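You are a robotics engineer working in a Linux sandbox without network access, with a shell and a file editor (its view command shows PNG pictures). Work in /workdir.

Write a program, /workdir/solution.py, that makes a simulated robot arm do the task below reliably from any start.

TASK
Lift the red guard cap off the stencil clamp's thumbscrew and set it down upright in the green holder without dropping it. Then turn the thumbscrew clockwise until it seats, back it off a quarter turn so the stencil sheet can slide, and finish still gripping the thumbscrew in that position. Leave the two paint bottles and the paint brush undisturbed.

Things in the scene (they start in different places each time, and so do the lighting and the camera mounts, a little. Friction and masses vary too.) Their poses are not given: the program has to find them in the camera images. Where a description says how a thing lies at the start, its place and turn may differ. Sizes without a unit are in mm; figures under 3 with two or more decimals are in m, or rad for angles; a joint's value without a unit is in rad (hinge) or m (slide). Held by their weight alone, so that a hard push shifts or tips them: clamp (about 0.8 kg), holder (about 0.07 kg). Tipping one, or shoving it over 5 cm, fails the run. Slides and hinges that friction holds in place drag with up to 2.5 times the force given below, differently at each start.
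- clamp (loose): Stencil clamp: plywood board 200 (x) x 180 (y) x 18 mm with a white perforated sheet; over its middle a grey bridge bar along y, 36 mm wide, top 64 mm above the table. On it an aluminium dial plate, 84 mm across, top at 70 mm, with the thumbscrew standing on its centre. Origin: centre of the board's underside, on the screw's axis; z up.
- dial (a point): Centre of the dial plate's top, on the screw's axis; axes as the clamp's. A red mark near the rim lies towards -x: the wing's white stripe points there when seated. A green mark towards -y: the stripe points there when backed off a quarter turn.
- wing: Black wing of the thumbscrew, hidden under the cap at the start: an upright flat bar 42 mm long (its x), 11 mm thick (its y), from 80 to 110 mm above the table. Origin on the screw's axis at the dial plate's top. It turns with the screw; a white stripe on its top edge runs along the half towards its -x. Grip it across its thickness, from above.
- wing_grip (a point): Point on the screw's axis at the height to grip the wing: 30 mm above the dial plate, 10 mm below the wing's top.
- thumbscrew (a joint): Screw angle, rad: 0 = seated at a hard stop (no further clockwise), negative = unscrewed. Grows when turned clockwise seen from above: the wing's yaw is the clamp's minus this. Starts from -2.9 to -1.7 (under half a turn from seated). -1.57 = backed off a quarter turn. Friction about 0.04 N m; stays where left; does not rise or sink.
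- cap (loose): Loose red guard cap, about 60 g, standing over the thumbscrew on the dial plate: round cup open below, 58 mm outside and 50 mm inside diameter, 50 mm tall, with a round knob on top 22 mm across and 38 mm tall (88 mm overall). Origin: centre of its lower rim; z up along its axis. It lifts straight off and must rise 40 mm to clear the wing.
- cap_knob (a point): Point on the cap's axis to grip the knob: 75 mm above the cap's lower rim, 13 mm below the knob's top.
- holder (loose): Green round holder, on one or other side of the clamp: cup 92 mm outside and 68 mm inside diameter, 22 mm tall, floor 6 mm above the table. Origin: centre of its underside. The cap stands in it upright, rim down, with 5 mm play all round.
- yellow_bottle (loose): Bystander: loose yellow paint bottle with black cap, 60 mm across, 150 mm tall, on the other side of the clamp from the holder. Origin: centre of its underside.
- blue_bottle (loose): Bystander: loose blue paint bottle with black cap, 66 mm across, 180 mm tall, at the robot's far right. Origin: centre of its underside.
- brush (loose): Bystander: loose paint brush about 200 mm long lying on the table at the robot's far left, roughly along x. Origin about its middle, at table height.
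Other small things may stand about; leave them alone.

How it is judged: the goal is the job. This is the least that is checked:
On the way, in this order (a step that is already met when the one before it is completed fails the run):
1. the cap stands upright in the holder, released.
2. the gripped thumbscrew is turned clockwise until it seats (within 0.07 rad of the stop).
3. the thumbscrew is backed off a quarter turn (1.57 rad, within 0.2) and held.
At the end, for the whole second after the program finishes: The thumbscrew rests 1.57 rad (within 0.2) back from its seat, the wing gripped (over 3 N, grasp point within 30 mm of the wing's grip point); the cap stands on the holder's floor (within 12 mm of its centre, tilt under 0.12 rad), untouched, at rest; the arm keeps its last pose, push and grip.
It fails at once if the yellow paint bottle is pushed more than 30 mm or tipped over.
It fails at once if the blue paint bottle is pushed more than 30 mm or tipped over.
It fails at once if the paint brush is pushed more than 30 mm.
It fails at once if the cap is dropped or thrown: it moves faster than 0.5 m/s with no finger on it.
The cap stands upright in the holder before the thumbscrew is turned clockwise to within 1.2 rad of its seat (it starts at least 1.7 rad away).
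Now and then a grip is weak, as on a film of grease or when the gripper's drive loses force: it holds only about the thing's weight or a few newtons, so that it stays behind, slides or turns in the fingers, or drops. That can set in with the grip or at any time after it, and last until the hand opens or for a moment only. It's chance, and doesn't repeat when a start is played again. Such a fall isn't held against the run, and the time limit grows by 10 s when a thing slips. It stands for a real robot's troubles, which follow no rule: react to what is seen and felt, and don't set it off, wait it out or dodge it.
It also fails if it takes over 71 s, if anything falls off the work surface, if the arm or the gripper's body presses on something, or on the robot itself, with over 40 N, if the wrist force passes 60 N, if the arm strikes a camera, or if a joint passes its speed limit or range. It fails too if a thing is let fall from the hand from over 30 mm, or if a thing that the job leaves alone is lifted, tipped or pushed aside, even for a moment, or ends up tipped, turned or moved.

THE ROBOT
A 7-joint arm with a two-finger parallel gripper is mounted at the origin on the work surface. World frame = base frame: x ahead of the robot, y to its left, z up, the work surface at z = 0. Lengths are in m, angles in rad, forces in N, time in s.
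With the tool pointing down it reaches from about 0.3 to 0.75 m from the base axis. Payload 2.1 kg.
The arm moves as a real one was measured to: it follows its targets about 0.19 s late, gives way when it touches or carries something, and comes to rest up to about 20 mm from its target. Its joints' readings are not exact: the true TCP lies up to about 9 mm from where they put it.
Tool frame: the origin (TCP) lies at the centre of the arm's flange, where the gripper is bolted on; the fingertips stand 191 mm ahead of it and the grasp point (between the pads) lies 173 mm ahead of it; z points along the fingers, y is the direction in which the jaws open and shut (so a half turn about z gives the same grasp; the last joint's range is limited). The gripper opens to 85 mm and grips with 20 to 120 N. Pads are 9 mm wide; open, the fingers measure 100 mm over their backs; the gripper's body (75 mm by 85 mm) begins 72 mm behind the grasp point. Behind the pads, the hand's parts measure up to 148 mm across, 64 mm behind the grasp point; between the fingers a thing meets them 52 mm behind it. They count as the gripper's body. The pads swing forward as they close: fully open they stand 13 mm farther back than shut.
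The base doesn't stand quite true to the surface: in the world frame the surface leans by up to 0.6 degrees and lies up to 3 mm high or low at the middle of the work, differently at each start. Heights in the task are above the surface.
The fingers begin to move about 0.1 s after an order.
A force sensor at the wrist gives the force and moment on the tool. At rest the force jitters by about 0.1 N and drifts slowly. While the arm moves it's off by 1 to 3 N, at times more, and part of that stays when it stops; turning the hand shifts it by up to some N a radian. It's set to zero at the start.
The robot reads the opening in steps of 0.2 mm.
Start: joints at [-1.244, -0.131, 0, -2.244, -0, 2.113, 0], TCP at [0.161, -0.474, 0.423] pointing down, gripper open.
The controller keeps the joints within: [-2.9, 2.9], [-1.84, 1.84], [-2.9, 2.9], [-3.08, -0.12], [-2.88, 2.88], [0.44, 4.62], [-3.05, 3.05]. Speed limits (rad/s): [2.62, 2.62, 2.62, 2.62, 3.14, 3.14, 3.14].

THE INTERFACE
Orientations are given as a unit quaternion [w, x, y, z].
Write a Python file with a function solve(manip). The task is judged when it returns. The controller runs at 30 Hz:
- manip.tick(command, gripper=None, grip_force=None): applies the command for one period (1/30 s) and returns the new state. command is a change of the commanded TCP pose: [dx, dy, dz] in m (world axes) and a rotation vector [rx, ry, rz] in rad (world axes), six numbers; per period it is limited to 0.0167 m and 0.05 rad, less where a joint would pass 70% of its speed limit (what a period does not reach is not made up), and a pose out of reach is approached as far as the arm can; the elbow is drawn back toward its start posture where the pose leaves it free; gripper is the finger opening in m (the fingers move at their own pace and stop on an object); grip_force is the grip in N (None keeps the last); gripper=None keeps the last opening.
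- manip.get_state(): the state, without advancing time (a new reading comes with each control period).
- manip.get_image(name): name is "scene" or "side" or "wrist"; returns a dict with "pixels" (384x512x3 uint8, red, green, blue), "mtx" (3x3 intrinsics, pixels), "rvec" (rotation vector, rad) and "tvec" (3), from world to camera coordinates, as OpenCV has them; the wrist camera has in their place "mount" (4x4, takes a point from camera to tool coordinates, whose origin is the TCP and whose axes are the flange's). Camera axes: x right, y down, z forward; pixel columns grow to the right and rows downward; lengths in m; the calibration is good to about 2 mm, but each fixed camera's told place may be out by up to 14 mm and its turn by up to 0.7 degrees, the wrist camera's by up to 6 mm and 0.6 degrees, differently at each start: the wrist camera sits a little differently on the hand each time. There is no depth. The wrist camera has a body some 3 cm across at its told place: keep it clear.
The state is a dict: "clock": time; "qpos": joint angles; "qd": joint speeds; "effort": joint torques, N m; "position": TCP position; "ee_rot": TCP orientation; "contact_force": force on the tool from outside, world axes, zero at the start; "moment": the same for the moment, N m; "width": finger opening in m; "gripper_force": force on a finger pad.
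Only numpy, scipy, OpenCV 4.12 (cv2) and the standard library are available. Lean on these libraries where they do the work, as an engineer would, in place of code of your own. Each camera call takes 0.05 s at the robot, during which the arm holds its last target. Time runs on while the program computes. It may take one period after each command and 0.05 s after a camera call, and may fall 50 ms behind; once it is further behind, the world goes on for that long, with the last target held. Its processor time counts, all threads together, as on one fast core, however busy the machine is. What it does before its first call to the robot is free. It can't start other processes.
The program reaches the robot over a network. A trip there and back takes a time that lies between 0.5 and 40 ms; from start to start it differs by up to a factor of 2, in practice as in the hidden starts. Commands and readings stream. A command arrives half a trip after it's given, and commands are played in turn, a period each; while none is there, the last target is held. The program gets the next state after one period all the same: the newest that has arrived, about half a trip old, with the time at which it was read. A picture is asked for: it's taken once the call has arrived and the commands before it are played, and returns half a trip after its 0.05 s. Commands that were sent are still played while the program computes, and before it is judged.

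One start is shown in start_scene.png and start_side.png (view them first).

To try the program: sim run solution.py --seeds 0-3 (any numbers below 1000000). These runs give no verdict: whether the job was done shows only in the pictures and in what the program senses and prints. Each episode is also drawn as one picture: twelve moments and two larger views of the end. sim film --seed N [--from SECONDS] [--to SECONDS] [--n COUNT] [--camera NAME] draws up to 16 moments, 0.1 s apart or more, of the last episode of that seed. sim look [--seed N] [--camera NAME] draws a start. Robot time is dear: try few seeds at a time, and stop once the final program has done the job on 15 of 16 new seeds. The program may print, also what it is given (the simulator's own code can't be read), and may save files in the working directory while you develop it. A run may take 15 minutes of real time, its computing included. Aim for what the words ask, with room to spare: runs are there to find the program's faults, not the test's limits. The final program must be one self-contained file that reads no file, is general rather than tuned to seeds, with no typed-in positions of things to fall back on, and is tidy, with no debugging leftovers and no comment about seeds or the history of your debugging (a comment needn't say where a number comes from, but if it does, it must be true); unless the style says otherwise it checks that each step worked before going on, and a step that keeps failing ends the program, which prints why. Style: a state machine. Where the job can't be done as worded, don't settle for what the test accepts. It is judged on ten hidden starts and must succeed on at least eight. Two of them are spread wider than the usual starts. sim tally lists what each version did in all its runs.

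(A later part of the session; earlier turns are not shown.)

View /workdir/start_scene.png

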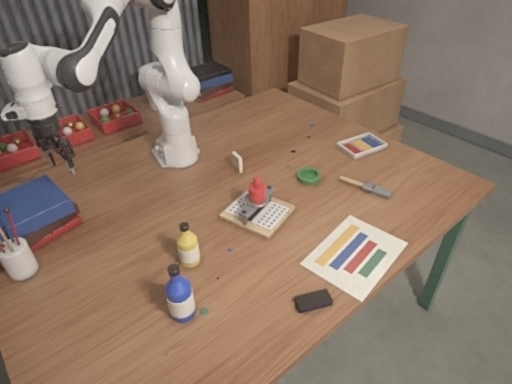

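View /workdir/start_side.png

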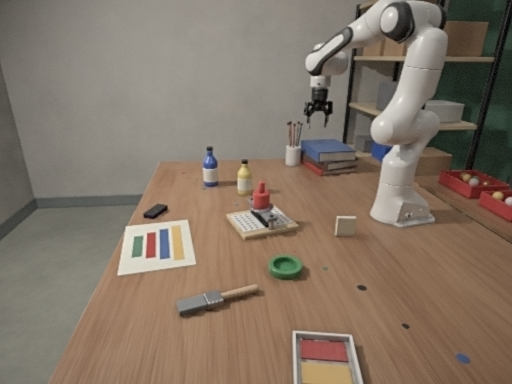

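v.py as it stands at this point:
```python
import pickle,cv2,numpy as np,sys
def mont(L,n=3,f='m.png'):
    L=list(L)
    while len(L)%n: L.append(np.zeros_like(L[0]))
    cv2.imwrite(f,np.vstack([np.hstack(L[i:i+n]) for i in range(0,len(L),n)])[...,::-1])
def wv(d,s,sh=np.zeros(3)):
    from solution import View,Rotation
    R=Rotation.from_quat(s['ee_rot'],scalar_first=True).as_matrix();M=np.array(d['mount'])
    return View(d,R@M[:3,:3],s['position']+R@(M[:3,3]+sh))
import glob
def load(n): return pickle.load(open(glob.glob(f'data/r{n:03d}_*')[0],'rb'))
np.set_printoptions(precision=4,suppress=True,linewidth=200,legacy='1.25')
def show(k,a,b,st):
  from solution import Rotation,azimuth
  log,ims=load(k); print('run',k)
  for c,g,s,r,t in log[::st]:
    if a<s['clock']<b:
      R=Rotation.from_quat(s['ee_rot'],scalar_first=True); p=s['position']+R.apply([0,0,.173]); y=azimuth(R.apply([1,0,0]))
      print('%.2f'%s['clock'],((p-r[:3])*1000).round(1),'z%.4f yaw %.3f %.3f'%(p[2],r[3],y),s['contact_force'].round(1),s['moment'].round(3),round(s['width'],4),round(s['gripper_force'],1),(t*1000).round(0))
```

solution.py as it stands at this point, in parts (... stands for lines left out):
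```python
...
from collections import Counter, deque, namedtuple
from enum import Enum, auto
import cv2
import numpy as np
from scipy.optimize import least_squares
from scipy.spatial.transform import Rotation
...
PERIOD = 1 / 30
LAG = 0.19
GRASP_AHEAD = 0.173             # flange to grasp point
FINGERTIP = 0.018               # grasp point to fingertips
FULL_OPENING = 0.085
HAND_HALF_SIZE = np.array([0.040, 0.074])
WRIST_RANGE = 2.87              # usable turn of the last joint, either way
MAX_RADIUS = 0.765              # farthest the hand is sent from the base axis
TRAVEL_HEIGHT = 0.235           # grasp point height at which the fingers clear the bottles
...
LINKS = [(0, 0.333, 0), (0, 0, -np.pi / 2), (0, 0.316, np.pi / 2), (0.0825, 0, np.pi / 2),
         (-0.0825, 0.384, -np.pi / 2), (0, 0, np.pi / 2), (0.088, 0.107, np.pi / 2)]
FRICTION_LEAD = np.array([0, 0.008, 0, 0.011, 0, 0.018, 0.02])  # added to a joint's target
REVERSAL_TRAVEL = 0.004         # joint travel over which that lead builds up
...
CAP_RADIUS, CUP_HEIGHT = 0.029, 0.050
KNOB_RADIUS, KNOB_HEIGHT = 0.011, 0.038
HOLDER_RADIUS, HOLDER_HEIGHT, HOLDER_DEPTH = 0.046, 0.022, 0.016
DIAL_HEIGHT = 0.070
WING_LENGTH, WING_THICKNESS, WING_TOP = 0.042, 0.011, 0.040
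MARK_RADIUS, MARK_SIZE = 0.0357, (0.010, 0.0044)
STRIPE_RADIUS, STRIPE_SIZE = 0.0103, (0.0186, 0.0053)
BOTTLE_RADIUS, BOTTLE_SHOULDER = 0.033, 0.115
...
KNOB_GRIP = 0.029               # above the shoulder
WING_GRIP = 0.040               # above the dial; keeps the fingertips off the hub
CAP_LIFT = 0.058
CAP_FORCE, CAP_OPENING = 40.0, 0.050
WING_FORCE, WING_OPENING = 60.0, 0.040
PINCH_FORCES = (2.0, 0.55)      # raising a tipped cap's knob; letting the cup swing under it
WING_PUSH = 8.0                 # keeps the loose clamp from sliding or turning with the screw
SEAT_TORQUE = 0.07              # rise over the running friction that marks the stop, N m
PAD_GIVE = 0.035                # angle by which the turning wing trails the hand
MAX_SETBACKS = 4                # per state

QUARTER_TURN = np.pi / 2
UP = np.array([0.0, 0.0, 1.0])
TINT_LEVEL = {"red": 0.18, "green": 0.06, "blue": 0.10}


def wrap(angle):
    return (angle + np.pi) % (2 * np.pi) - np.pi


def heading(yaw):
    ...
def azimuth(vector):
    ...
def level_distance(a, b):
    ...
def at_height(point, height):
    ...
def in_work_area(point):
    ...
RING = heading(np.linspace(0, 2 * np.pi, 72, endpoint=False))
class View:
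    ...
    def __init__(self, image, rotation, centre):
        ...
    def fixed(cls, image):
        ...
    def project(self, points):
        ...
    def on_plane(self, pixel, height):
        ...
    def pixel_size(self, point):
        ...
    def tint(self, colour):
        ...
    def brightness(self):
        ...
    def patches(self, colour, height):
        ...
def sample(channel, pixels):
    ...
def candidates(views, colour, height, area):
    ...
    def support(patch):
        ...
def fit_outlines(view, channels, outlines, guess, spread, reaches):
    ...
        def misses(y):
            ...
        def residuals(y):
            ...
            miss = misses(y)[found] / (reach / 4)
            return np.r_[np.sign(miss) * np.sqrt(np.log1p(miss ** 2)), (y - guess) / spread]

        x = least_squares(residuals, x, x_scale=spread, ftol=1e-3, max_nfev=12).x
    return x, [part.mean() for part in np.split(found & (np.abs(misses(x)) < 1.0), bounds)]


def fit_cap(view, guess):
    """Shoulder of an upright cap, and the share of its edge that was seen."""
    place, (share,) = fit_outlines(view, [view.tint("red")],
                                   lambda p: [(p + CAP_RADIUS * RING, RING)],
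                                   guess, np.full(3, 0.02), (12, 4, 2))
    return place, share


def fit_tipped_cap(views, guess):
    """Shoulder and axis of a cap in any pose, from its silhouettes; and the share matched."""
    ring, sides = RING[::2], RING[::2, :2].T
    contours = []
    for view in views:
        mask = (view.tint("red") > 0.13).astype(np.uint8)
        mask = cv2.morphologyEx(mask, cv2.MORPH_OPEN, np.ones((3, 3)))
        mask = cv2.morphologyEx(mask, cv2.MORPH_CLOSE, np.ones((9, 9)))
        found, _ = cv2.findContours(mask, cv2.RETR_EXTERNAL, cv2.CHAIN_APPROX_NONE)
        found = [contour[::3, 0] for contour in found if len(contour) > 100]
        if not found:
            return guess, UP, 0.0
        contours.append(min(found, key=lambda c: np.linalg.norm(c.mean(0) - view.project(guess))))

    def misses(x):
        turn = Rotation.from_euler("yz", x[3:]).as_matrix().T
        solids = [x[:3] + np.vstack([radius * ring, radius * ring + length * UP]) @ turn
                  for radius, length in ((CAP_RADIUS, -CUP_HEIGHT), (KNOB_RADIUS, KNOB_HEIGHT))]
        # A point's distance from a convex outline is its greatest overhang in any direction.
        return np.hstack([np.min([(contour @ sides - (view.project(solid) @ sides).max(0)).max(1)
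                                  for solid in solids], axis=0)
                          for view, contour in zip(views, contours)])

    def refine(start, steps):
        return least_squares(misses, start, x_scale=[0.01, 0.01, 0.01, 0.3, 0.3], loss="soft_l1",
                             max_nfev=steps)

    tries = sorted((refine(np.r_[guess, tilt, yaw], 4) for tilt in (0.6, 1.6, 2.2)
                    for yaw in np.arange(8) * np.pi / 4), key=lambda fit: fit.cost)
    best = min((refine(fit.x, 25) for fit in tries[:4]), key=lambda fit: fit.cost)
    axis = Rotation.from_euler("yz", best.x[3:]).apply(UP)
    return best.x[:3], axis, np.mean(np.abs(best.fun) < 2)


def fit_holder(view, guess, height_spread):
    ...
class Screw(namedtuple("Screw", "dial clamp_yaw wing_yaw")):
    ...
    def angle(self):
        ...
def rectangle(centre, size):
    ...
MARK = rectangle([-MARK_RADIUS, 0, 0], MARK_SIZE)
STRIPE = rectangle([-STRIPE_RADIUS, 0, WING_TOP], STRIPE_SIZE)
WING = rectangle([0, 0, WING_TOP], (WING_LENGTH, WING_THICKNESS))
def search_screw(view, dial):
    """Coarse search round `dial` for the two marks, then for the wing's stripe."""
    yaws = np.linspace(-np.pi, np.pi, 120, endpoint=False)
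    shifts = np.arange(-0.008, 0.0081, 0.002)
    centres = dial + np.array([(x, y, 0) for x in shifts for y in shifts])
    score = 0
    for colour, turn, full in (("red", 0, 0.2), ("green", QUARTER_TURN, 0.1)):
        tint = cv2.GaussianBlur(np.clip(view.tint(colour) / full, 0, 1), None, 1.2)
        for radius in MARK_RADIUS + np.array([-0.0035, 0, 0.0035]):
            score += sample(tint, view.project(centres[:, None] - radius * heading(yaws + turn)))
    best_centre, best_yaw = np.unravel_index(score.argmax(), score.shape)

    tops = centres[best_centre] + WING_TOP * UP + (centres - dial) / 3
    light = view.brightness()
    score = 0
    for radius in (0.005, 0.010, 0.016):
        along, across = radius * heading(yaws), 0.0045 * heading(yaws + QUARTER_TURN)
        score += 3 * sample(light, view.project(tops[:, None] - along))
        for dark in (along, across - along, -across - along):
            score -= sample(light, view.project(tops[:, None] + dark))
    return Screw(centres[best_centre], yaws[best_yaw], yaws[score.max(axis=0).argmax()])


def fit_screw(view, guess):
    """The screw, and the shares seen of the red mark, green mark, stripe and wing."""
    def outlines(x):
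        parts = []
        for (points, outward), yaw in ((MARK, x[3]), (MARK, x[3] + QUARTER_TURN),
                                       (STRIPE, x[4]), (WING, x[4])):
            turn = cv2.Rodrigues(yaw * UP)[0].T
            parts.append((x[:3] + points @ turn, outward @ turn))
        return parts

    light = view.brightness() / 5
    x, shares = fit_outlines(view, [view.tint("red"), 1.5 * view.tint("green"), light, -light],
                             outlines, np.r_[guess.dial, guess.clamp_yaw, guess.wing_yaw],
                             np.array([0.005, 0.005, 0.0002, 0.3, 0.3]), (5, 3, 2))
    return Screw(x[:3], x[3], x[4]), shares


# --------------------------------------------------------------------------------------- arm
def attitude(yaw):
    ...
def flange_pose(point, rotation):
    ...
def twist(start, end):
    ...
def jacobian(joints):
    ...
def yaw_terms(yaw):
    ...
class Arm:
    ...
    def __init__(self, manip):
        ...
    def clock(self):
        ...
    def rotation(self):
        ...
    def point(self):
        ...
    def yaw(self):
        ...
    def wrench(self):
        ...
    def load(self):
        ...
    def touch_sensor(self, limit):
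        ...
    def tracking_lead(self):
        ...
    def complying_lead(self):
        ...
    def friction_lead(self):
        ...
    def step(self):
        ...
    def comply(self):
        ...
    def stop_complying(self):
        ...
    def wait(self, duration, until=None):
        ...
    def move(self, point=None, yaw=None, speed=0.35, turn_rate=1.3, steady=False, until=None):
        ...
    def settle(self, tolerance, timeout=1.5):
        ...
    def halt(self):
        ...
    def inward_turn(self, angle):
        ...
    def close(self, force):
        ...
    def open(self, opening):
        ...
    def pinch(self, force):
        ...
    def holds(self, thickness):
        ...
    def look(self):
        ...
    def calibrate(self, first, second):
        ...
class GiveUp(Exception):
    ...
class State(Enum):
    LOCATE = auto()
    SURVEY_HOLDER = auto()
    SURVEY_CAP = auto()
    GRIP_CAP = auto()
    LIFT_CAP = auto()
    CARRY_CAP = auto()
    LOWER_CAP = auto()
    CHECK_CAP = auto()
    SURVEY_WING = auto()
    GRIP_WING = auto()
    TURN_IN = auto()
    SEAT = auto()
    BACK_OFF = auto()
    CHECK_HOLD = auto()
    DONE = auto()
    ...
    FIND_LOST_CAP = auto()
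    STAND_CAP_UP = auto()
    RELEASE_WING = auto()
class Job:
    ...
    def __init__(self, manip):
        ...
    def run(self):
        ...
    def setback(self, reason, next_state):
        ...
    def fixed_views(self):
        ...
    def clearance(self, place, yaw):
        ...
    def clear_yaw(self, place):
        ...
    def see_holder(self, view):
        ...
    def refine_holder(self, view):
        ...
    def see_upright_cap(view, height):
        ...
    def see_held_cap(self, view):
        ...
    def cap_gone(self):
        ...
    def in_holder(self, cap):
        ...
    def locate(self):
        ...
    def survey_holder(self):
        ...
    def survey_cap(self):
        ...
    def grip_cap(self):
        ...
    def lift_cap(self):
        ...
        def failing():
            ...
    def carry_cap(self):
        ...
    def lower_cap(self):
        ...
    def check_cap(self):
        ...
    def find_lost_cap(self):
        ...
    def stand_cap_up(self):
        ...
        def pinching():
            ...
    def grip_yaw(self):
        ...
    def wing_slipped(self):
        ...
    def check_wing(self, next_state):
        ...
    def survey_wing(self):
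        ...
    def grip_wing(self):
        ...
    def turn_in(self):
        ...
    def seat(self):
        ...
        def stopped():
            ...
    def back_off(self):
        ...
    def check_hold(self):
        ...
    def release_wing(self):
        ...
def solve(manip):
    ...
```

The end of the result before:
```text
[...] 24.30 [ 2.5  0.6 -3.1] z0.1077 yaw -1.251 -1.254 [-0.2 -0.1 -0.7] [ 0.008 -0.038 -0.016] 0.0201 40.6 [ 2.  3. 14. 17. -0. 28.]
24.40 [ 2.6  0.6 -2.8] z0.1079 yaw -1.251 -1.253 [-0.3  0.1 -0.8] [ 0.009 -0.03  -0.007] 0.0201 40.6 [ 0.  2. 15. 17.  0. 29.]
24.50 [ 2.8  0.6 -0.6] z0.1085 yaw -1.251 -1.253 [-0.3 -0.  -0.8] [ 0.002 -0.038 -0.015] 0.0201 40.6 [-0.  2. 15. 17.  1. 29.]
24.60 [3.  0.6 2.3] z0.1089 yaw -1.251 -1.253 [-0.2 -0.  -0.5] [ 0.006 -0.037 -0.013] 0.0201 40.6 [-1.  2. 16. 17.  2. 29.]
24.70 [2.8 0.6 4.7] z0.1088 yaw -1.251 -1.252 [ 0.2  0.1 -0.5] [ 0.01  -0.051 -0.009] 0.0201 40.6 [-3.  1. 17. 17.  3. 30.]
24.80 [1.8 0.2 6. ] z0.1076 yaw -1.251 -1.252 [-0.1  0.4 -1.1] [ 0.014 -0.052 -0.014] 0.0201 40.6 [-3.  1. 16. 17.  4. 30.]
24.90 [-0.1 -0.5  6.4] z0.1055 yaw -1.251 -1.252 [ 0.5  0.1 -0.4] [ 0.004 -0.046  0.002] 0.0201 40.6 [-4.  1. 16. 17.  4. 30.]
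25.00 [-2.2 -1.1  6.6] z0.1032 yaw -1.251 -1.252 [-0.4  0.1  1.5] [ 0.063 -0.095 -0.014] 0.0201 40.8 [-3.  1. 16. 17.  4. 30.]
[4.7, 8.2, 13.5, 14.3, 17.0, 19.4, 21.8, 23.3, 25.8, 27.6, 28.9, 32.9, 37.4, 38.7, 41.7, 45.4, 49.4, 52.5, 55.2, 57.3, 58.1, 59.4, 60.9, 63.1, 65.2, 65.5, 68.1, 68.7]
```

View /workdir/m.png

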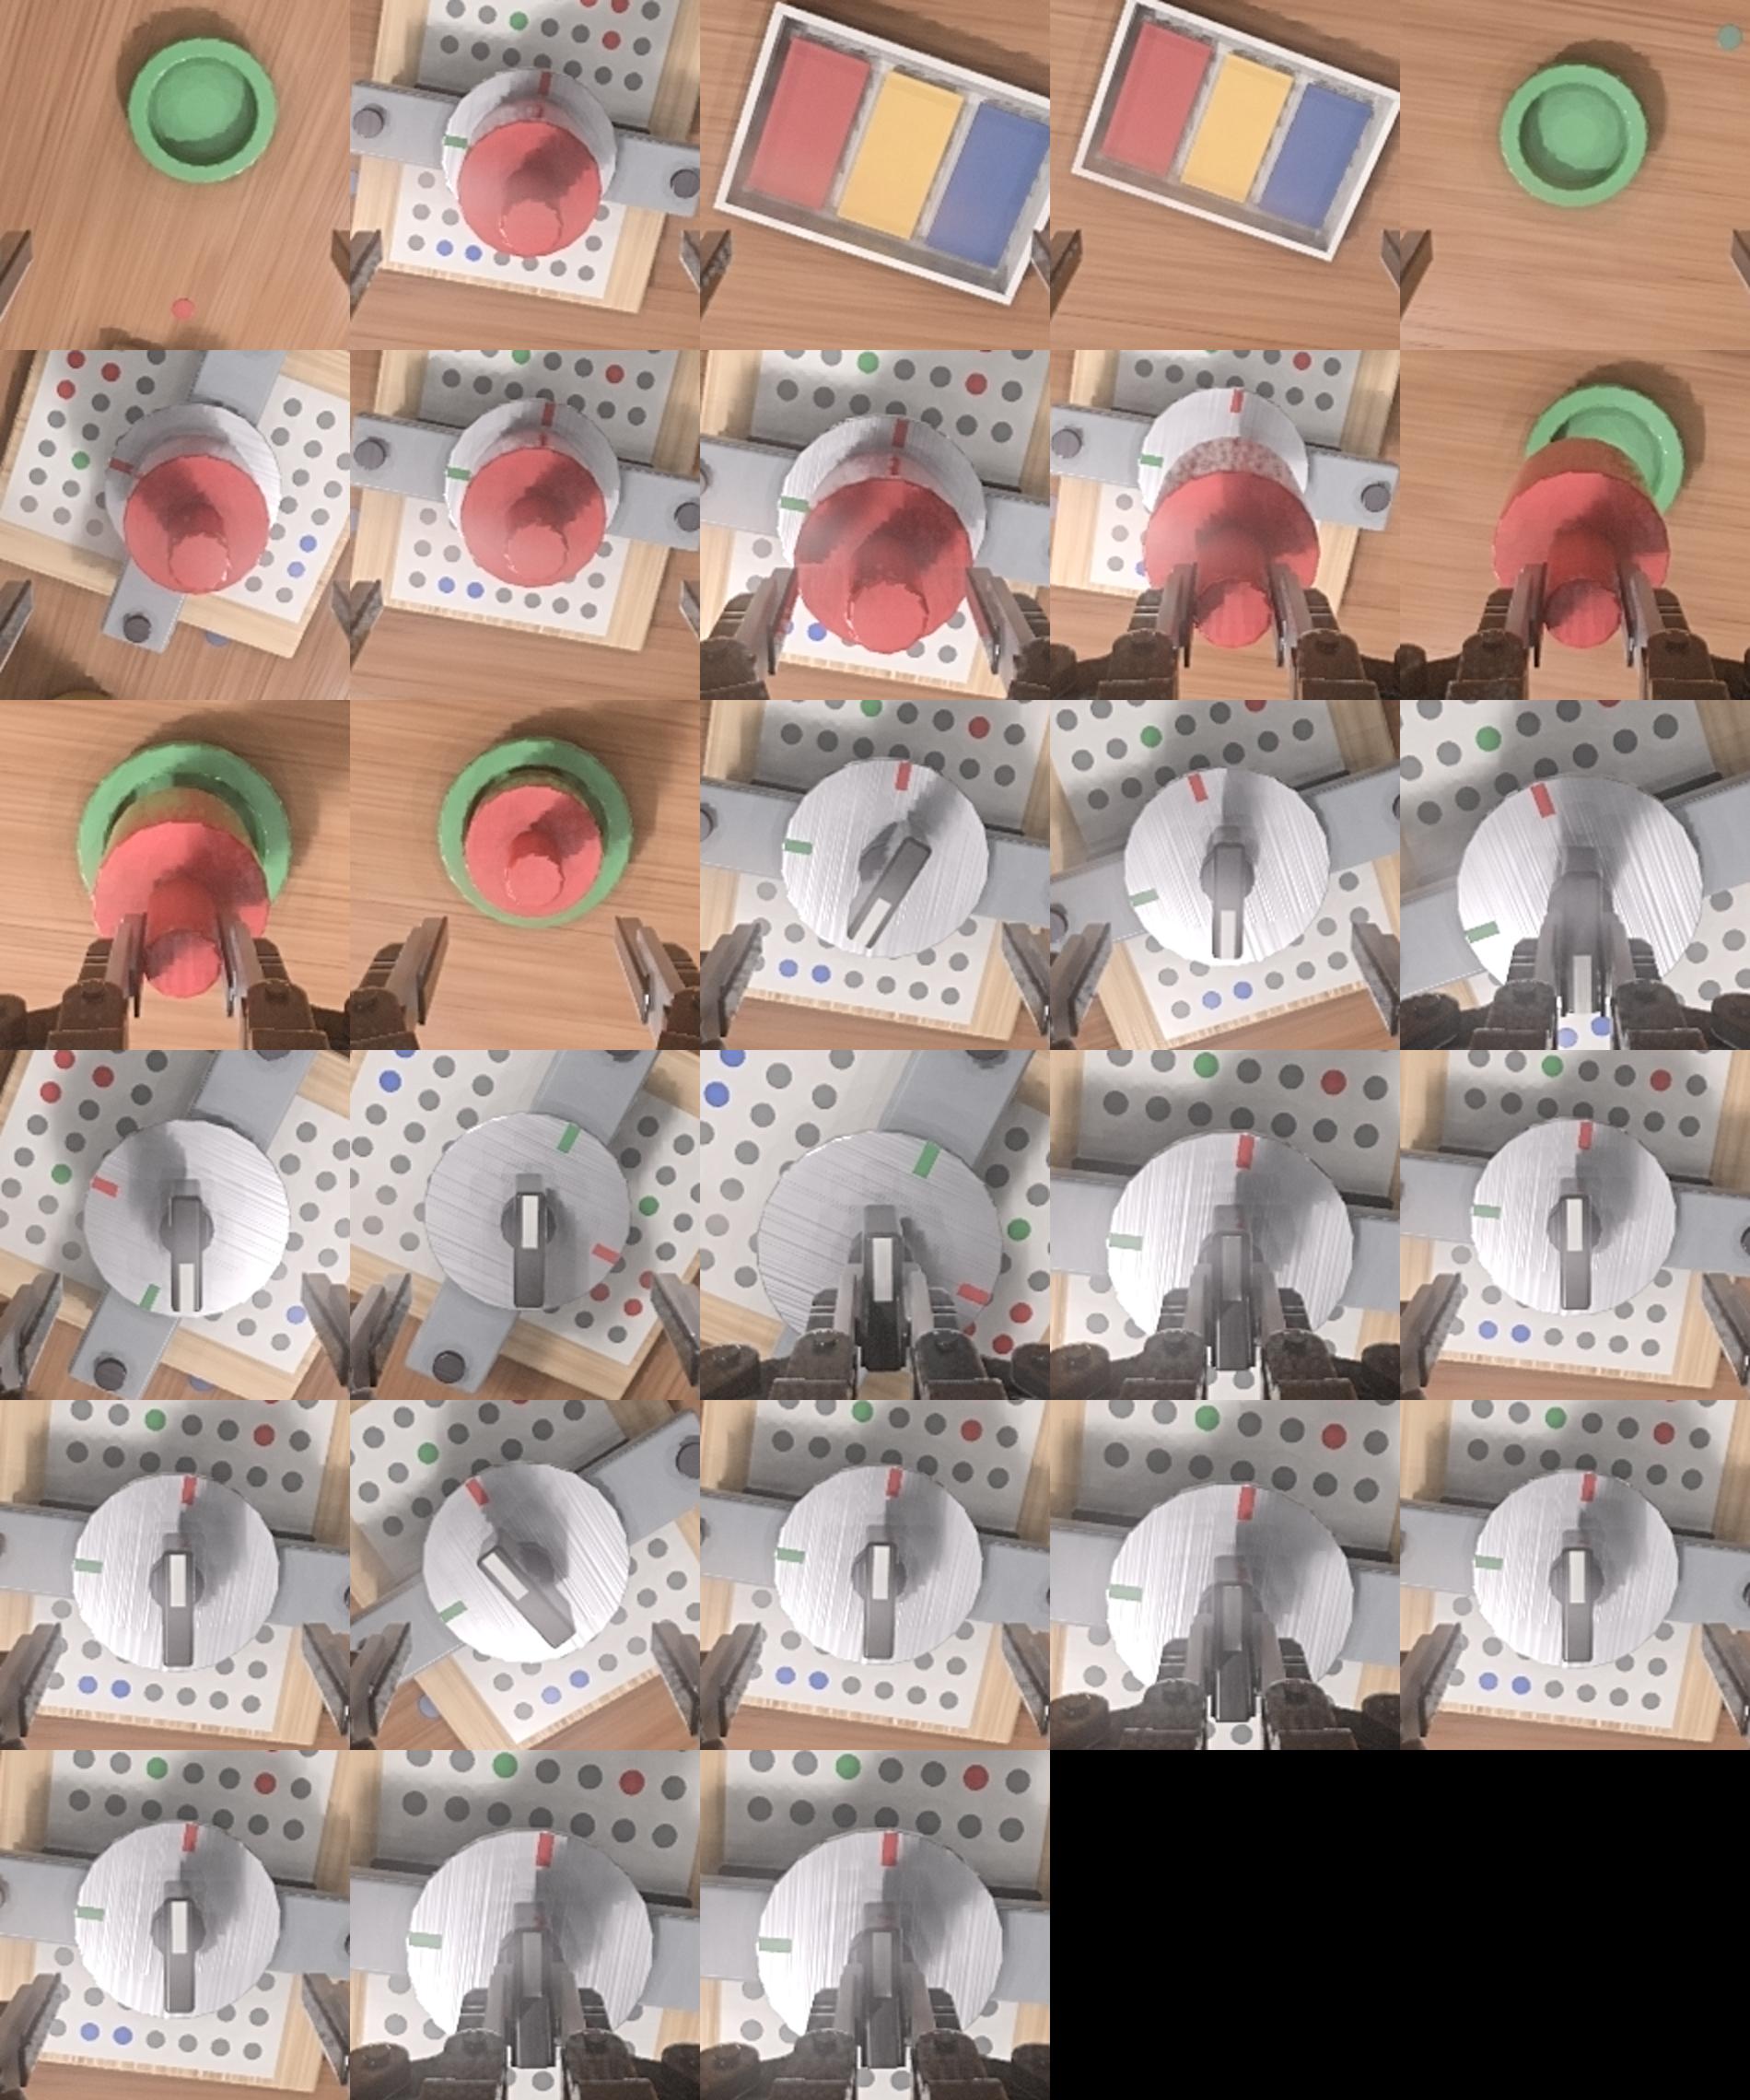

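```bash
cd /workdir; cat > t9.py <<'E'
from v import *
from solution import *
log,ims=load(43); W=[x for x in ims if x[0]=='wrist']
v=wv(*W[1][1:]); print(v.patches('red',.12)); print([fit_cap(v,g) for g in candidates([v],'red',.12,.0028)])
L=[np.dstack([np.clip(v.tint('red')[110:300,165:355]*600+50,0,255).astype(np.uint8)]*3)]
L=[cv2.resize(L[0],None,fx=3,fy=3)]
log,ims=load(42); W=[x for x in ims if x[0]=='wrist']; h=None
for n,d,s in W:
    v=wv(d,s); R=Rotation.from_quat(s['ee_rot'],scalar_first=True); p=s['position']+R.apply([0,0,.173])
    if h is None: h=fit_holder(v,candidates([v],'green',.022,.0066)[0],.02); print(h); h=h[0]; continue
    if s['clock']<11: print(s['clock'],[fit_cap(v,g) for g in candidates([v],'red',.12,.0028)]); continue
    c,q=fit_cap(v,p-.029*UP); hh,q2=fit_holder(v,h,.002); hf=fit_holder(v,h,.02)
    print(round(s['clock'],1),R.inv().apply(c-p),q,hh,q2,hf,s['width'])
    im=cv2.resize(d['pixels'][110:300,165:355],None,fx=3,fy=3,interpolation=cv2.INTER_CUBIC)
    for P in (c+.029*RING,c+.029*RING-.05*UP,c+.011*RING+.038*UP,hh+.046*RING,hh+.034*RING):
        for u in (v.project(P[::2])-[165,110]+.5)*3-.5: cv2.circle(im,tuple(np.round(u).astype(int)),1,(0,0,255),-1)
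    L.append(im)
mont(L[:8],4)
show(42,12.5,15,3)
E
python3 t9.py
```

View /workdir/m.png

```text
[(array([ 0.4387, -0.0592,  0.12  ]), 1.031207255396195e-05), (array([0.4505, 0.0132, 0.12  ]), 5.4410987853623666e-05), (array([ 0.4985, -0.0728,  0.12  ]), 0.00046062236694045745), (array([ 0.5113, -0.0464,  0.12  ]), 0.00014361310383494114), (array([ 0.5387, -0.0586,  0.12  ]), 9.316407439185206e-05)]
[]
(array([0.6878, 0.1757, 0.0256]), 0.8055555555555556)
8.1083 [(array([ 0.6818, -0.0752,  0.1225]), 1.0)]
10.3583 [(array([ 0.6796, -0.0813,  0.1229]), 1.0)]
11.6 [ 0.0041 -0.0006  0.0268] 0.8472222222222222 [0.6878 0.1757 0.0256] 0.0 (array([0.6878, 0.1757, 0.0256]), 0.0) 0.049981000000000005
14.1 [ 0.0053 -0.0011  0.0306] 0.6666666666666666 [0.6878 0.1757 0.0256] 0.0 (array([0.6878, 0.1757, 0.0256]), 0.0) 0.020083
15.7 [ 0.0049 -0.0011  0.0299] 0.625 [0.6876 0.1805 0.0267] 0.4861111111111111 (array([0.6876, 0.1806, 0.0272]), 0.5138888888888888) 0.020083
17.1 [-0.0023 -0.0008  0.0315] 0.3194444444444444 [0.6871 0.1773 0.0241] 0.4444444444444444 (array([0.6868, 0.1772, 0.0224]), 0.4166666666666667) 0.020083
19.7 [-0.0025 -0.0009  0.0305] 0.3472222222222222 [0.6862 0.1773 0.0234] 0.4583333333333333 (array([0.6861, 0.1771, 0.0216]), 0.4027777777777778) 0.020083
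23.0 [ 0.0046 -0.0012  0.0296] 0.5972222222222222 [0.6861 0.1769 0.0234] 0.4444444444444444 (array([0.686 , 0.1769, 0.0229]), 0.4166666666666667) 0.020083
26.2 [ 0.0046 -0.0012  0.0295] 0.5694444444444444 [0.6863 0.1768 0.0234] 0.4722222222222222 (array([0.6863, 0.1767, 0.0231]), 0.4861111111111111) 0.020083
run 42
12.54 [0.7 0.5 0.5] z0.1533 yaw -1.247 -1.251 [-0.2 -0.1 -0.2] [-0.006 -0.028 -0.005] 0.05 0.0 [ -2.  -0.  14.   9. -15.  12.]
12.64 [0.2 0.2 0.2] z0.1530 yaw -1.247 -1.250 [-0.  0. -0.] [-0.007 -0.025 -0.004] 0.05 0.0 [ -2.  -0.  14.   8. -15.  13.]
12.74 [-0.3 -0.  -0.1] z0.1526 yaw -1.247 -1.250 [-0.1  0.4  0.3] [-0.024 -0.018  0.002] 0.05 0.0 [ -2.  -0.  14.   7. -15.  13.]
12.84 [-0.4 -0.2 -0.3] z0.1524 yaw -1.247 -1.249 [-0.1  0.4  0.2] [-0.018 -0.025 -0.01 ] 0.05 0.0 [ -2.  -0.  14.   6. -15.  14.]
12.94 [-0.4 -0.2 -0.2] z0.1525 yaw -1.247 -1.248 [-0.   0.2 -0.1] [-0.008 -0.028 -0.015] 0.0415 0.0 [ -2.  -0.  14.   5. -16.  14.]
13.04 [-0.2  0.1 -0.1] z0.1526 yaw -1.247 -1.247 [-0.1  0.2  0.1] [-0.018 -0.036 -0.013] 0.0266 0.0 [ -2.  -0.  14.   5. -16.  14.]
13.14 [0.1 0.2 1. ] z0.1537 yaw -1.247 -1.246 [-0.3  0.  -0.5] [-0.003 -0.035 -0.004] 0.0201 40.6 [ -2.  -0.  14.   4. -17.  14.]
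13.24 [-0.3  0.2  0.8] z0.1536 yaw -1.247 -1.246 [ 0.  -0.1 -0.6] [ 0.    -0.028  0.004] 0.0201 40.6 [ -2.  -0.  14.   4. -17.  14.]
13.34 [-0.7  0.2 -2.4] z0.1531 yaw -1.247 -1.245 [-0.1  0.1 -0.5] [-0.006 -0.031 -0.008] 0.0201 40.6 [ -2.  -0.  14.   3. -17.  14.]
13.44 [-0.6  0.2 -8.9] z0.1536 yaw -1.247 -1.245 [ 0.   0.2 -1.3] [-0.002 -0.013 -0.002] 0.0201 40.6 [ -1.  -0.  14.   3. -17.  14.]
13.54 [  0.9   0.2 -13.8] z0.1586 yaw -1.247 -1.245 [-0.5 -1.1 -1.2] [-0.001  0.001 -0.009] 0.0201 40.6 [ -1.  -1.  13.   3. -17.  14.]
13.64 [  3.3   0.3 -14.3] z0.1694 yaw -1.247 -1.244 [ 0.  -0.6 -1.1] [ 0.018 -0.023 -0.006] 0.0201 40.6 [ -2.  -1.  12.   2. -15.  13.]
13.74 [  3.    0.6 -12.7] z0.1818 yaw -1.247 -1.244 [-0.4 -0.5 -0.6] [ 0.009 -0.01  -0.017] 0.0201 40.6 [ -3.  -1.  11.   2. -12.  13.]
13.84 [ 2.   0.7 -9.9] z0.1938 yaw -1.247 -1.243 [-0.5 -0.5 -0.1] [0.007 0.003 0.005] 0.0201 40.6 [-3. -1.  8.  2. -9. 12.]
13.94 [ 0.8  0.4 -5.8] z0.2037 yaw -1.247 -1.243 [-0.7  1.  -0.9] [0.001 0.002 0.011] 0.0201 40.6 [-4. -1.  6.  2. -6. 12.]
14.04 [-0.1  0.1 -0.1] z0.2106 yaw -1.247 -1.243 [-0.5 -0.5 -1.2] [-0.011 -0.005 -0.009] 0.0201 40.6 [-4. -1.  4.  1. -3. 11.]
14.19 [-0.7 -3.2  3.5] z0.2142 yaw -1.247 -1.243 [-0.1  0.3 -0.7] [-0.    -0.005 -0.007] 0.0201 40.6 [-4. -1.  3.  1. -1. 11.]
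14.29 [ -1.6 -10.7   3.3] z0.2140 yaw -1.247 -1.242 [-0.3 -0.3 -0.8] [-0.041 -0.006 -0.008] 0.0201 40.6 [-3. -1.  2.  0.  1. 10.]
14.39 [ -2.4 -20.2   2.9] z0.2136 yaw -1.247 -1.242 [ 0.5 -1.1 -0.6] [-0.08  -0.022 -0.008] 0.0201 40.6 [-3. -1.  1. -0.  3. 10.]
14.49 [ -3.3 -29.3   1.3] z0.2120 yaw -1.247 -1.243 [-0.4 -0.7 -1. ] [-0.091 -0.007 -0.007] 0.0201 40.6 [-3. -1.  1. -1.  4.  9.]
14.59 [ -3.7 -36.8  -0.7] z0.2101 yaw -1.247 -1.244 [-1.2 -1.  -0.7] [-0.13  -0.01  -0.017] 0.0201 40.6 [-2. -1.  1. -2.  5.  9.]
14.69 [ -3.5 -41.4  -1.4] z0.2093 yaw -1.247 -1.244 [-1.3 -1.2 -0.4] [-0.111 -0.038 -0.004] 0.0201 40.6 [-1.  0.  1. -4.  5.  8.]
14.79 [ -3.4 -42.7  -1.4] z0.2093 yaw -1.247 -1.244 [-0.8 -0.2 -1.4] [-0.076 -0.046 -0.009] 0.0201 40.6 [-0.  1.  1. -5.  5.  8.]
14.89 [ -4.1 -42.3  -1.4] z0.2093 yaw -1.247 -1.243 [-0.1  1.  -0.7] [-0.023 -0.04   0.01 ] 0.0201 40.6 [ 0.  0.  2. -6.  5.  7.]
14.99 [ -5.  -41.5  -0.9] z0.2098 yaw -1.247 -1.242 [ 0.3  1.  -2.6] [-0.014 -0.001 -0.003] 0.0201 40.6 [ 1. -0.  2. -6.  5.  7.]
```

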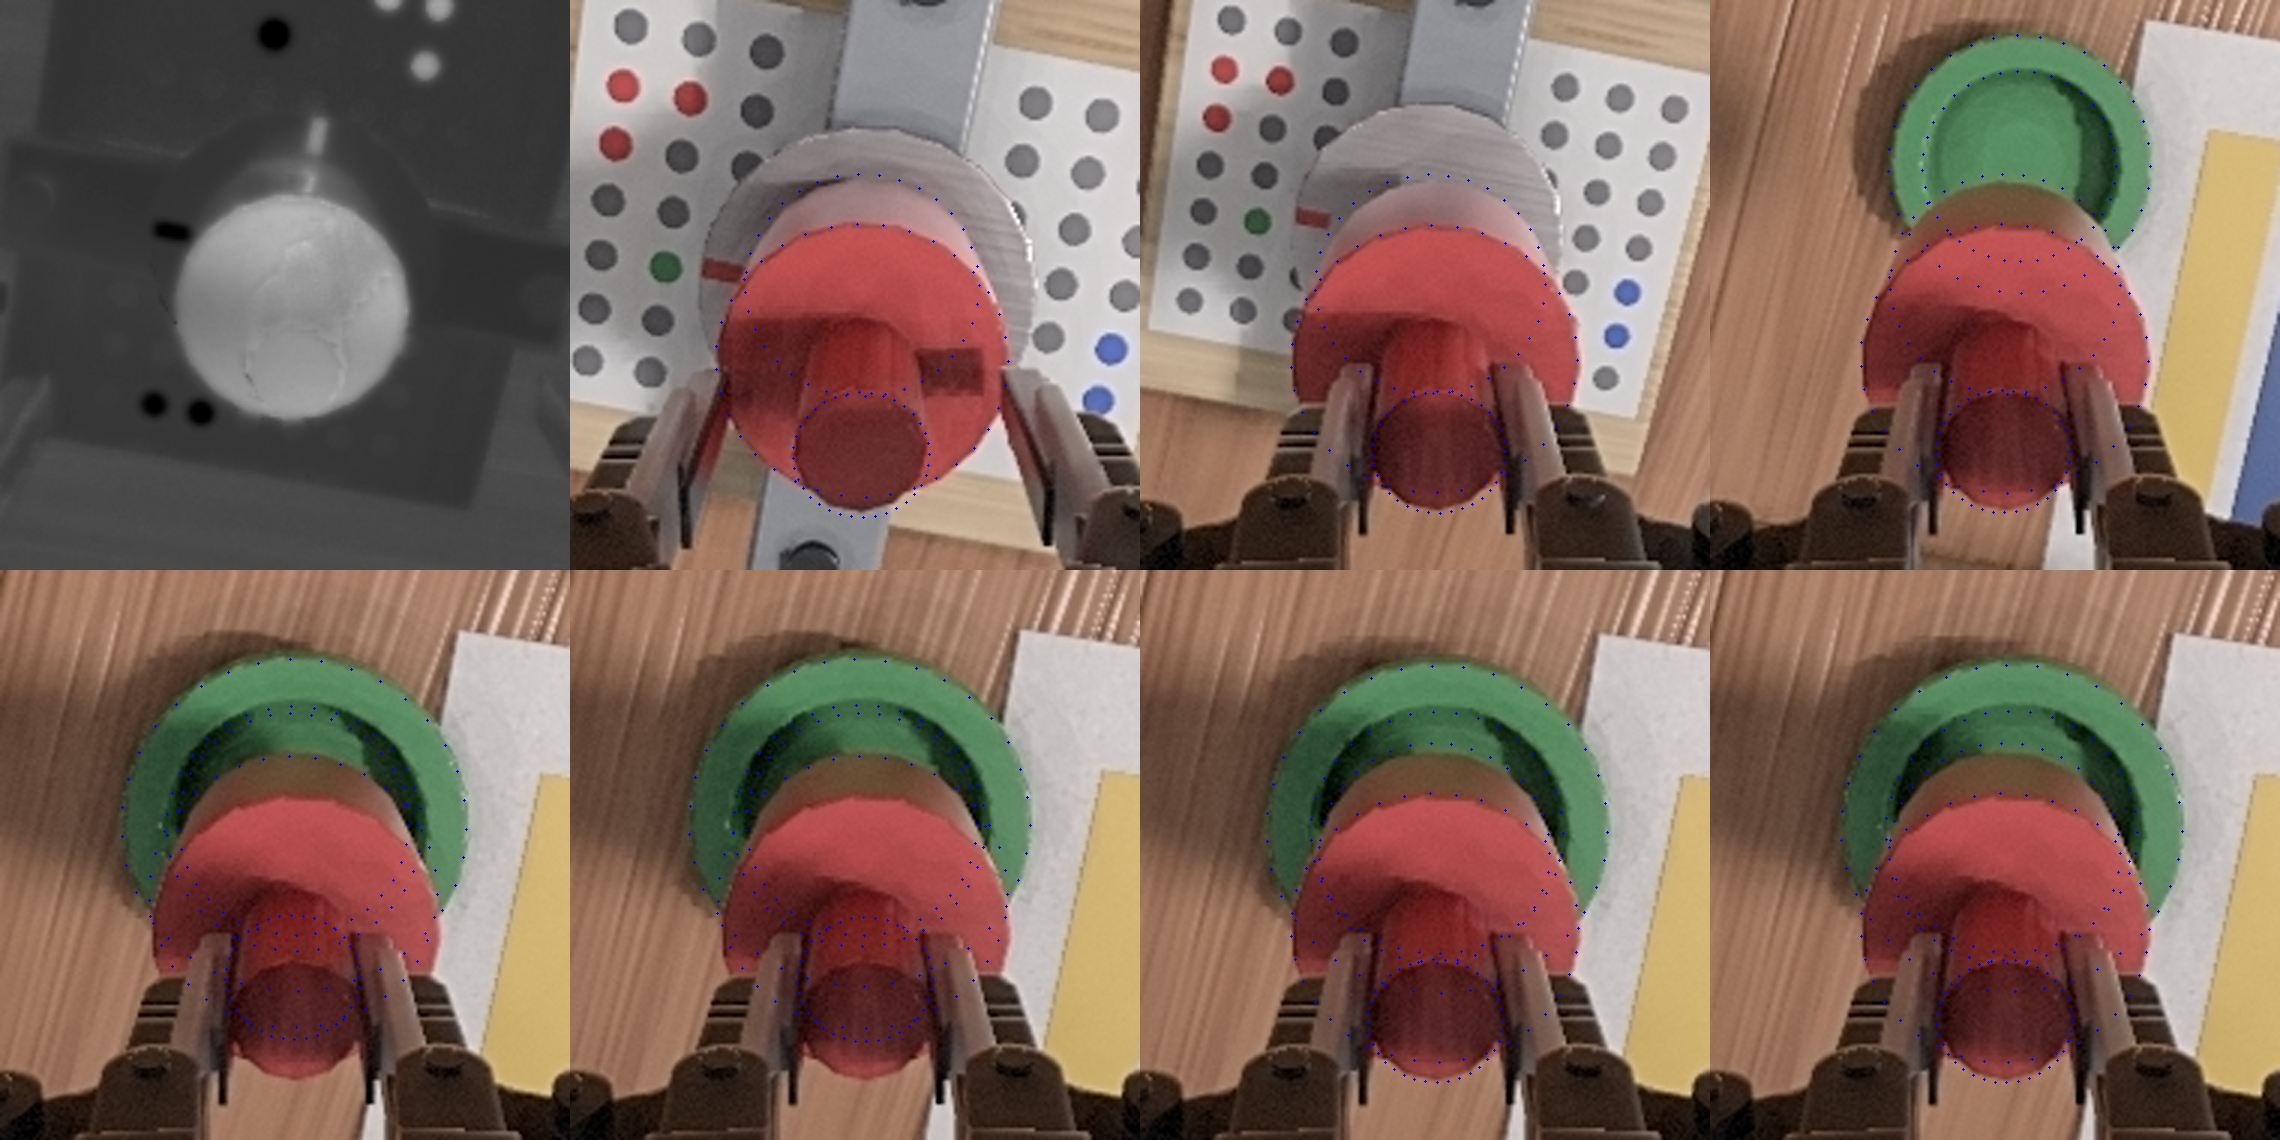

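```bash
cd /workdir; cp solution.py old.py; python3 - <<'E'
s=open('solution.py').read()
def rep(a,b,n=1):
    global s
    assert s.count(a)==n,(a,s.count(a)); s=s.replace(a,b)
def between(a,b,new):
    global s
    i=s.index(a); j=s.index(b,i) if b else len(s); s=s[:i]+new+s[j:]
rep('"red": 0.18,','"red": 0.14,')
between("def fit_cap(","def fit_tipped_cap",'''def fit_cap(view, guess, reach=12):
    """Shoulder of an upright cap, and the share of its edge that was seen."""
    red = view.tint("red")
    level = np.percentile(sample(red, view.project(guess + 0.7 * CAP_RADIUS * RING)[None]), 60)
    # The cup's wall mirrors its surroundings; the floor keeps its lower edge from standing out.
    red = 0.3 * np.clip(red / max(level, TINT_LEVEL["red"]), 0.4, 1.1)
    place, (share,) = fit_outlines(view, [red], lambda p: [(p + CAP_RADIUS * RING, RING)],
                                   guess, np.full(3, 0.02), (reach, 4, 2))
    return place, share


''')
rep('''    light = view.brightness() / 5
    x, shares = fit_outlines(view, [view.tint("red"), 1.5 * view.tint("green"), light, -light],
''','''    light = view.brightness() / 2
    x, shares = fit_outlines(view, [2 * view.tint("red"), 4 * view.tint("green"), light, -light],
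''')
rep('(("red", 0, 0.2), ("green", QUARTER_TURN, 0.1))','(("red", 0, 0.15), ("green", QUARTER_TURN, 0.05))')
open('solution.py','w').write(s)
E
cat > reg.py <<'E'
from v import *
import solution as N, old as O
from solution import Rotation,UP,wrap,azimuth
def pt(s):
    R=Rotation.from_quat(s['ee_rot'],scalar_first=True); return R,s['position']+R.apply([0,0,.173])
for k in list(range(9,28))+[31,36,37,38,39,40,41,42,43]:
    log,ims=load(k); W=[(d,s) for n,d,s in ims if n=='wrist']
    V=[N.View.fixed(i[1]) for i in ims[:2]]
    cc=N.candidates(V,'red',.105,.0032); hc=N.candidates(V,'green',.015,.004)
    S=[]
    for d,s in W[1:8]:
        v=wv(d,s); R,p=pt(s)
        if s['width']>.08 and p[2]<.21:
            c=N.candidates([v],'red',.12,.0028)
            if c:
                x,q=N.fit_cap(v,c[0])
                if q>.6: S.append((x,R,q))
    a,b=S[:2]
    if k==43:a,b=S[1:3]
    sh=np.r_[np.linalg.lstsq((b[1].as_matrix()-a[1].as_matrix())[:2,:2],(a[0]-b[0])[:2])[0],0]; cap=b[0]+b[1].apply(sh)
    H={N:[],O:[]}
    for d,s in W:
        if abs(s['width']-.0203)<.0008 and s['gripper_force']>30:
            v=wv(d,s,sh);R,p=pt(s)
            for M in H:
                x,q=M.fit_cap(v,p-.029*UP); H[M].append([*R.inv().apply(x-p)*1e3,q])
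    f=lambda h:'x%.1f..%.1f z%.1f..%.1f q%.2f'%(h[:,0].min(),h[:,0].max(),h[:,2].min(),h[:,2].max(),h[:,3].min())
    print(k,'coarse',len(cc),len(hc),round(N.level_distance(cc[0],cap),3),'cap q',np.round([x[2] for x in S],2),'dz%.1f'%((a[0]-b[0])[2]*1e3),'| new',f(np.array(H[N])),'| old',f(np.array(H[O])))
    dial=cap-.05*UP; Q=[];Qh=[];last=None
    for d,s in W:
        R,p=pt(s); v=wv(d,s,sh); y=azimuth(R.apply([1,0,0]))
        if N.level_distance(p,dial)<.01 and s['clock']>19:
            if .06<s['width']<.075 and p[2]<.17:
                last,q=N.fit_screw(v,N.search_screw(v,dial)); Q.append([*q,np.linalg.norm(last.dial-dial)*1e3]); y0=y;w0=last.wing_yaw;off=round(wrap(w0-y)/np.pi)*np.pi
            elif s['width']<.012 and last is not None:
                sc,q=N.fit_screw(v,N.Screw(last.dial,last.clamp_yaw,y+off)); Qh.append([*q,abs(wrap(sc.wing_yaw-y-off))])
    if Q and Qh: print('      survey min',np.min(Q,0)[:4].round(2),'err%.1f'%np.max(Q,0)[4],' held min',np.min(Qh,0)[:4].round(2),'dyaw%.3f'%np.max(Qh,0)[4])
E
python3 reg.py
```

```text
9 coarse 2 1 0.006 cap q [0.99 0.99] dz-0.6 | new x-0.8..-0.3 z31.0..33.5 q0.56 | old x-1.5..-1.1 z29.8..30.0 q0.58
      survey min [0.85 0.62 0.69 0.5 ] err1.9  held min [0.69 0.65 0.85 0.35] dyaw0.036
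10 coarse 3 1 0.059 cap q [0.99 0.99] dz1.0 | new x-0.9..-0.5 z30.8..31.5 q0.50 | old x-1.3..-1.0 z28.8..30.0 q0.51
      survey min [0.69 0.85 1.   0.73] err1.5  held min [0.   0.81 0.62 0.38] dyaw0.050
11 coarse 4 1 0.039 cap q [0.92 0.96] dz0.5 | new x-1.6..-0.6 z30.6..34.7 q0.50 | old x-2.2..-1.9 z28.4..29.2 q0.54
      survey min [0.73 0.85 1.   0.35] err0.9  held min [0.   0.65 0.85 0.5 ] dyaw0.008
12 coarse 2 1 0.006 cap q [0.97 0.93] dz-0.4 | new x-0.4..0.3 z31.9..33.5 q0.50 | old x-1.3..-0.3 z28.0..30.9 q0.54
      survey min [0.85 0.65 0.77 0.38] err2.0  held min [0.69 0.69 0.85 0.54] dyaw0.058
13 coarse 3 1 0.037 cap q [0.97 0.97] dz-0.7 | new x-1.2..-0.7 z28.6..29.6 q0.53 | old x-1.5..-1.2 z27.5..28.3 q0.58
      survey min [0.73 0.85 0.69 0.62] err1.3  held min [0.54 0.69 0.85 0.42] dyaw0.020
14 coarse 4 1 0.04 cap q [0.92 0.97] dz1.0 | new x-0.2..0.6 z30.5..33.4 q0.40 | old x-0.7..0.0 z28.4..30.8 q0.51
      survey min [0.77 0.81 0.85 0.38] err0.6  held min [0.   0.69 0.85 0.38] dyaw0.015
15 coarse 3 1 0.059 cap q [0.99 1.  ] dz0.2 | new x-0.0..1.0 z31.2..34.6 q0.49 | old x-0.4..-0.2 z29.6..30.3 q0.57
      survey min [0.69 0.88 1.   0.73] err1.3  held min [0.   0.81 0.85 0.5 ] dyaw0.040
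16 coarse 2 1 0.029 cap q [0.99 0.9 ] dz-1.3 | new x-0.1..-0.1 z32.9..32.9 q0.61 | old x-0.5..-0.5 z31.8..31.8 q0.65
17 coarse 2 1 0.006 cap q [0.94 0.96] dz0.2 | new x0.0..0.0 z31.7..31.7 q0.58 | old x-0.7..-0.7 z28.3..28.3 q0.61
18 coarse 4 2 0.014 cap q [1.   0.97] dz-0.3 | new x-0.4..-0.1 z28.8..30.2 q0.65 | old x-0.7..-0.6 z27.6..27.9 q0.62
19 coarse 3 1 0.013 cap q [0.9  0.96] dz1.0 | new x0.0..0.0 z32.2..32.2 q0.58 | old x-0.5..-0.5 z30.9..30.9 q0.60
20 coarse 2 1 0.01 cap q [1. 1.] dz-1.7 | new x-2.6..-1.0 z25.8..31.2 q0.46 | old x-2.8..-1.7 z24.7..28.3 q0.67
      survey min [1.   0.69 0.69 0.73] err2.1  held min [0.   0.62 0.81 0.46] dyaw0.054
21 coarse 2 1 0.018 cap q [0.97 0.97] dz0.0 | new x-1.0..-0.3 z30.9..33.0 q0.53 | old x-1.4..-0.8 z29.7..31.5 q0.57
      survey min [0.69 0.88 0.85 0.46] err1.4  held min [0.54 0.62 0.85 0.54] dyaw0.035
22 coarse 3 1 0.009 cap q [0.97 0.97] dz-0.4 | new x-0.6..0.1 z29.3..31.2 q0.60 | old x-0.8..-0.4 z28.0..29.6 q0.60
      survey min [0.88 0.77 0.69 0.81] err1.0  held min [0.81 0.69 1.   0.46] dyaw0.031
23 coarse 4 1 0.013 cap q [0.93 0.89] dz1.3 | new x-0.9..0.3 z29.4..33.0 q0.49 | old x-1.2..-0.5 z28.0..30.2 q0.51
      survey min [0.73 0.73 0.96 0.65] err2.3  held min [0.   0.69 0.85 0.31] dyaw0.038
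24 coarse 2 1 0.024 cap q [0.94 0.94] dz-0.3 | new x-1.7..-0.8 z29.6..32.2 q0.53 | old x-2.1..-1.4 z28.3..29.8 q0.56
      survey min [0.69 0.77 0.69 0.62] err2.0  held min [0.   0.   0.62 0.31] dyaw0.030
25 coarse 3 1 0.01 cap q [0.99 0.97] dz-0.6 | new x-1.4..-0.8 z30.9..32.7 q0.57 | old x-1.7..-1.3 z29.9..30.9 q0.61
      survey min [0.88 0.69 0.69 0.65] err1.5  held min [0.   0.62 0.85 0.54] dyaw0.030
26 coarse 2 1 0.035 cap q [0.96 0.96] dz1.1 | new x-2.0..-1.5 z30.0..31.4 q0.57 | old x-2.4..-2.1 z28.3..29.3 q0.65
      survey min [0.69 0.81 0.69 0.81] err1.9  held min [0.35 0.73 0.73 0.54] dyaw0.041
27 coarse 3 1 0.007 cap q [0.96 0.92] dz0.8 | new x0.2..0.4 z30.8..32.3 q0.49 | old x-1.1..-0.5 z26.8..29.1 q0.51
      survey min [0.88 0.69 0.69 0.77] err1.5  held min [0.69 0.58 0.85 0.46] dyaw0.037
31 coarse 3 1 0.013 cap q [0.94 0.96] dz1.6 | new x-1.0..0.8 z30.3..34.3 q0.53 | old x-1.3..0.1 z28.6..31.9 q0.56
      survey min [0.69 0.85 0.96 0.65] err1.9  held min [0.31 0.69 0.85 0.54] dyaw0.058
36 coarse 2 1 0.018 cap q [0.96 0.97] dz0.5 | new x-0.8..-0.1 z29.5..31.8 q0.53 | old x-1.3..-0.7 z27.9..30.0 q0.53
      survey min [0.69 0.96 0.88 0.38] err1.4  held min [0.5  0.69 0.96 0.54] dyaw0.035
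37 coarse 2 1 0.006 cap q [0.99 0.97] dz0.4 | new x0.1..0.4 z28.9..31.1 q0.53 | old x-0.3..0.1 z27.9..29.0 q0.54
      survey min [0.69 0.85 0.85 0.58] err1.8  held min [0.69 0.65 0.85 0.65] dyaw0.040
38 coarse 3 1 0.009 cap q [0.97 0.99] dz0.0 | new x-0.2..1.2 z29.1..34.5 q0.58 | old x-0.7..-0.3 z26.7..29.3 q0.57
      survey min [0.85 0.81 0.69 0.81] err0.9  held min [0.77 0.69 0.85 0.58] dyaw0.028
39 coarse 2 1 0.029 cap q [0.97 0.97] dz-1.6 | new x-0.1..0.8 z32.3..35.5 q0.58 | old x-0.4..-0.2 z31.2..32.5 q0.60
      survey min [0.69 0.69 0.62 0.38] err1.3  held min [0.73 0.69 0.5  0.58] dyaw0.022
40 coarse 2 1 0.044 cap q [0.99 0.93] dz0.1 | new x-1.1..-0.2 z30.0..32.5 q0.57 | old x-1.5..-1.2 z28.6..29.5 q0.58
      survey min [0.65 0.85 0.65 0.58] err1.7  held min [0.77 0.58 0.85 0.46] dyaw0.067
41 coarse 2 1 0.022 cap q [0.78 0.94] dz1.7 | new x-1.0..-0.6 z30.8..32.4 q0.49 | old x-1.5..-1.4 z29.0..29.8 q0.56
      survey min [0.69 0.69 0.69 0.73] err1.2  held min [0.65 0.62 0.85 0.46] dyaw0.051
42 coarse 2 1 0.003 cap q [0.99 0.94] dz-0.9 | new x-0.1..0.5 z32.1..33.2 q0.50 | old x-1.1..-0.3 z28.9..30.6 q0.57
Traceback (most recent call last):
  File "/workdir/reg.py", line 28, in <module>
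    print(k,'coarse',len(cc),len(hc),round(N.level_distance(cc[0],cap),3),'cap q',np.round([x[2] for x in S],2),'dz%.1f'%((a[0]-b[0])[2]*1e3),'| new',f(np.array(H[N])),'| old',f(np.array(H[O])))
                                                                                                                                                      ~^^^^^^^^^^^^^^^^
  File "/workdir/reg.py", line 27, in <lambda>
    f=lambda h:'x%.1f..%.1f z%.1f..%.1f q%.2f'%(h[:,0].min(),h[:,0].max(),h[:,2].min(),h[:,2].max(),h[:,3].min())
                                                ~^^^^^
IndexError: too many indices for array: array is 1-dimensional, but 2 were indexed
```

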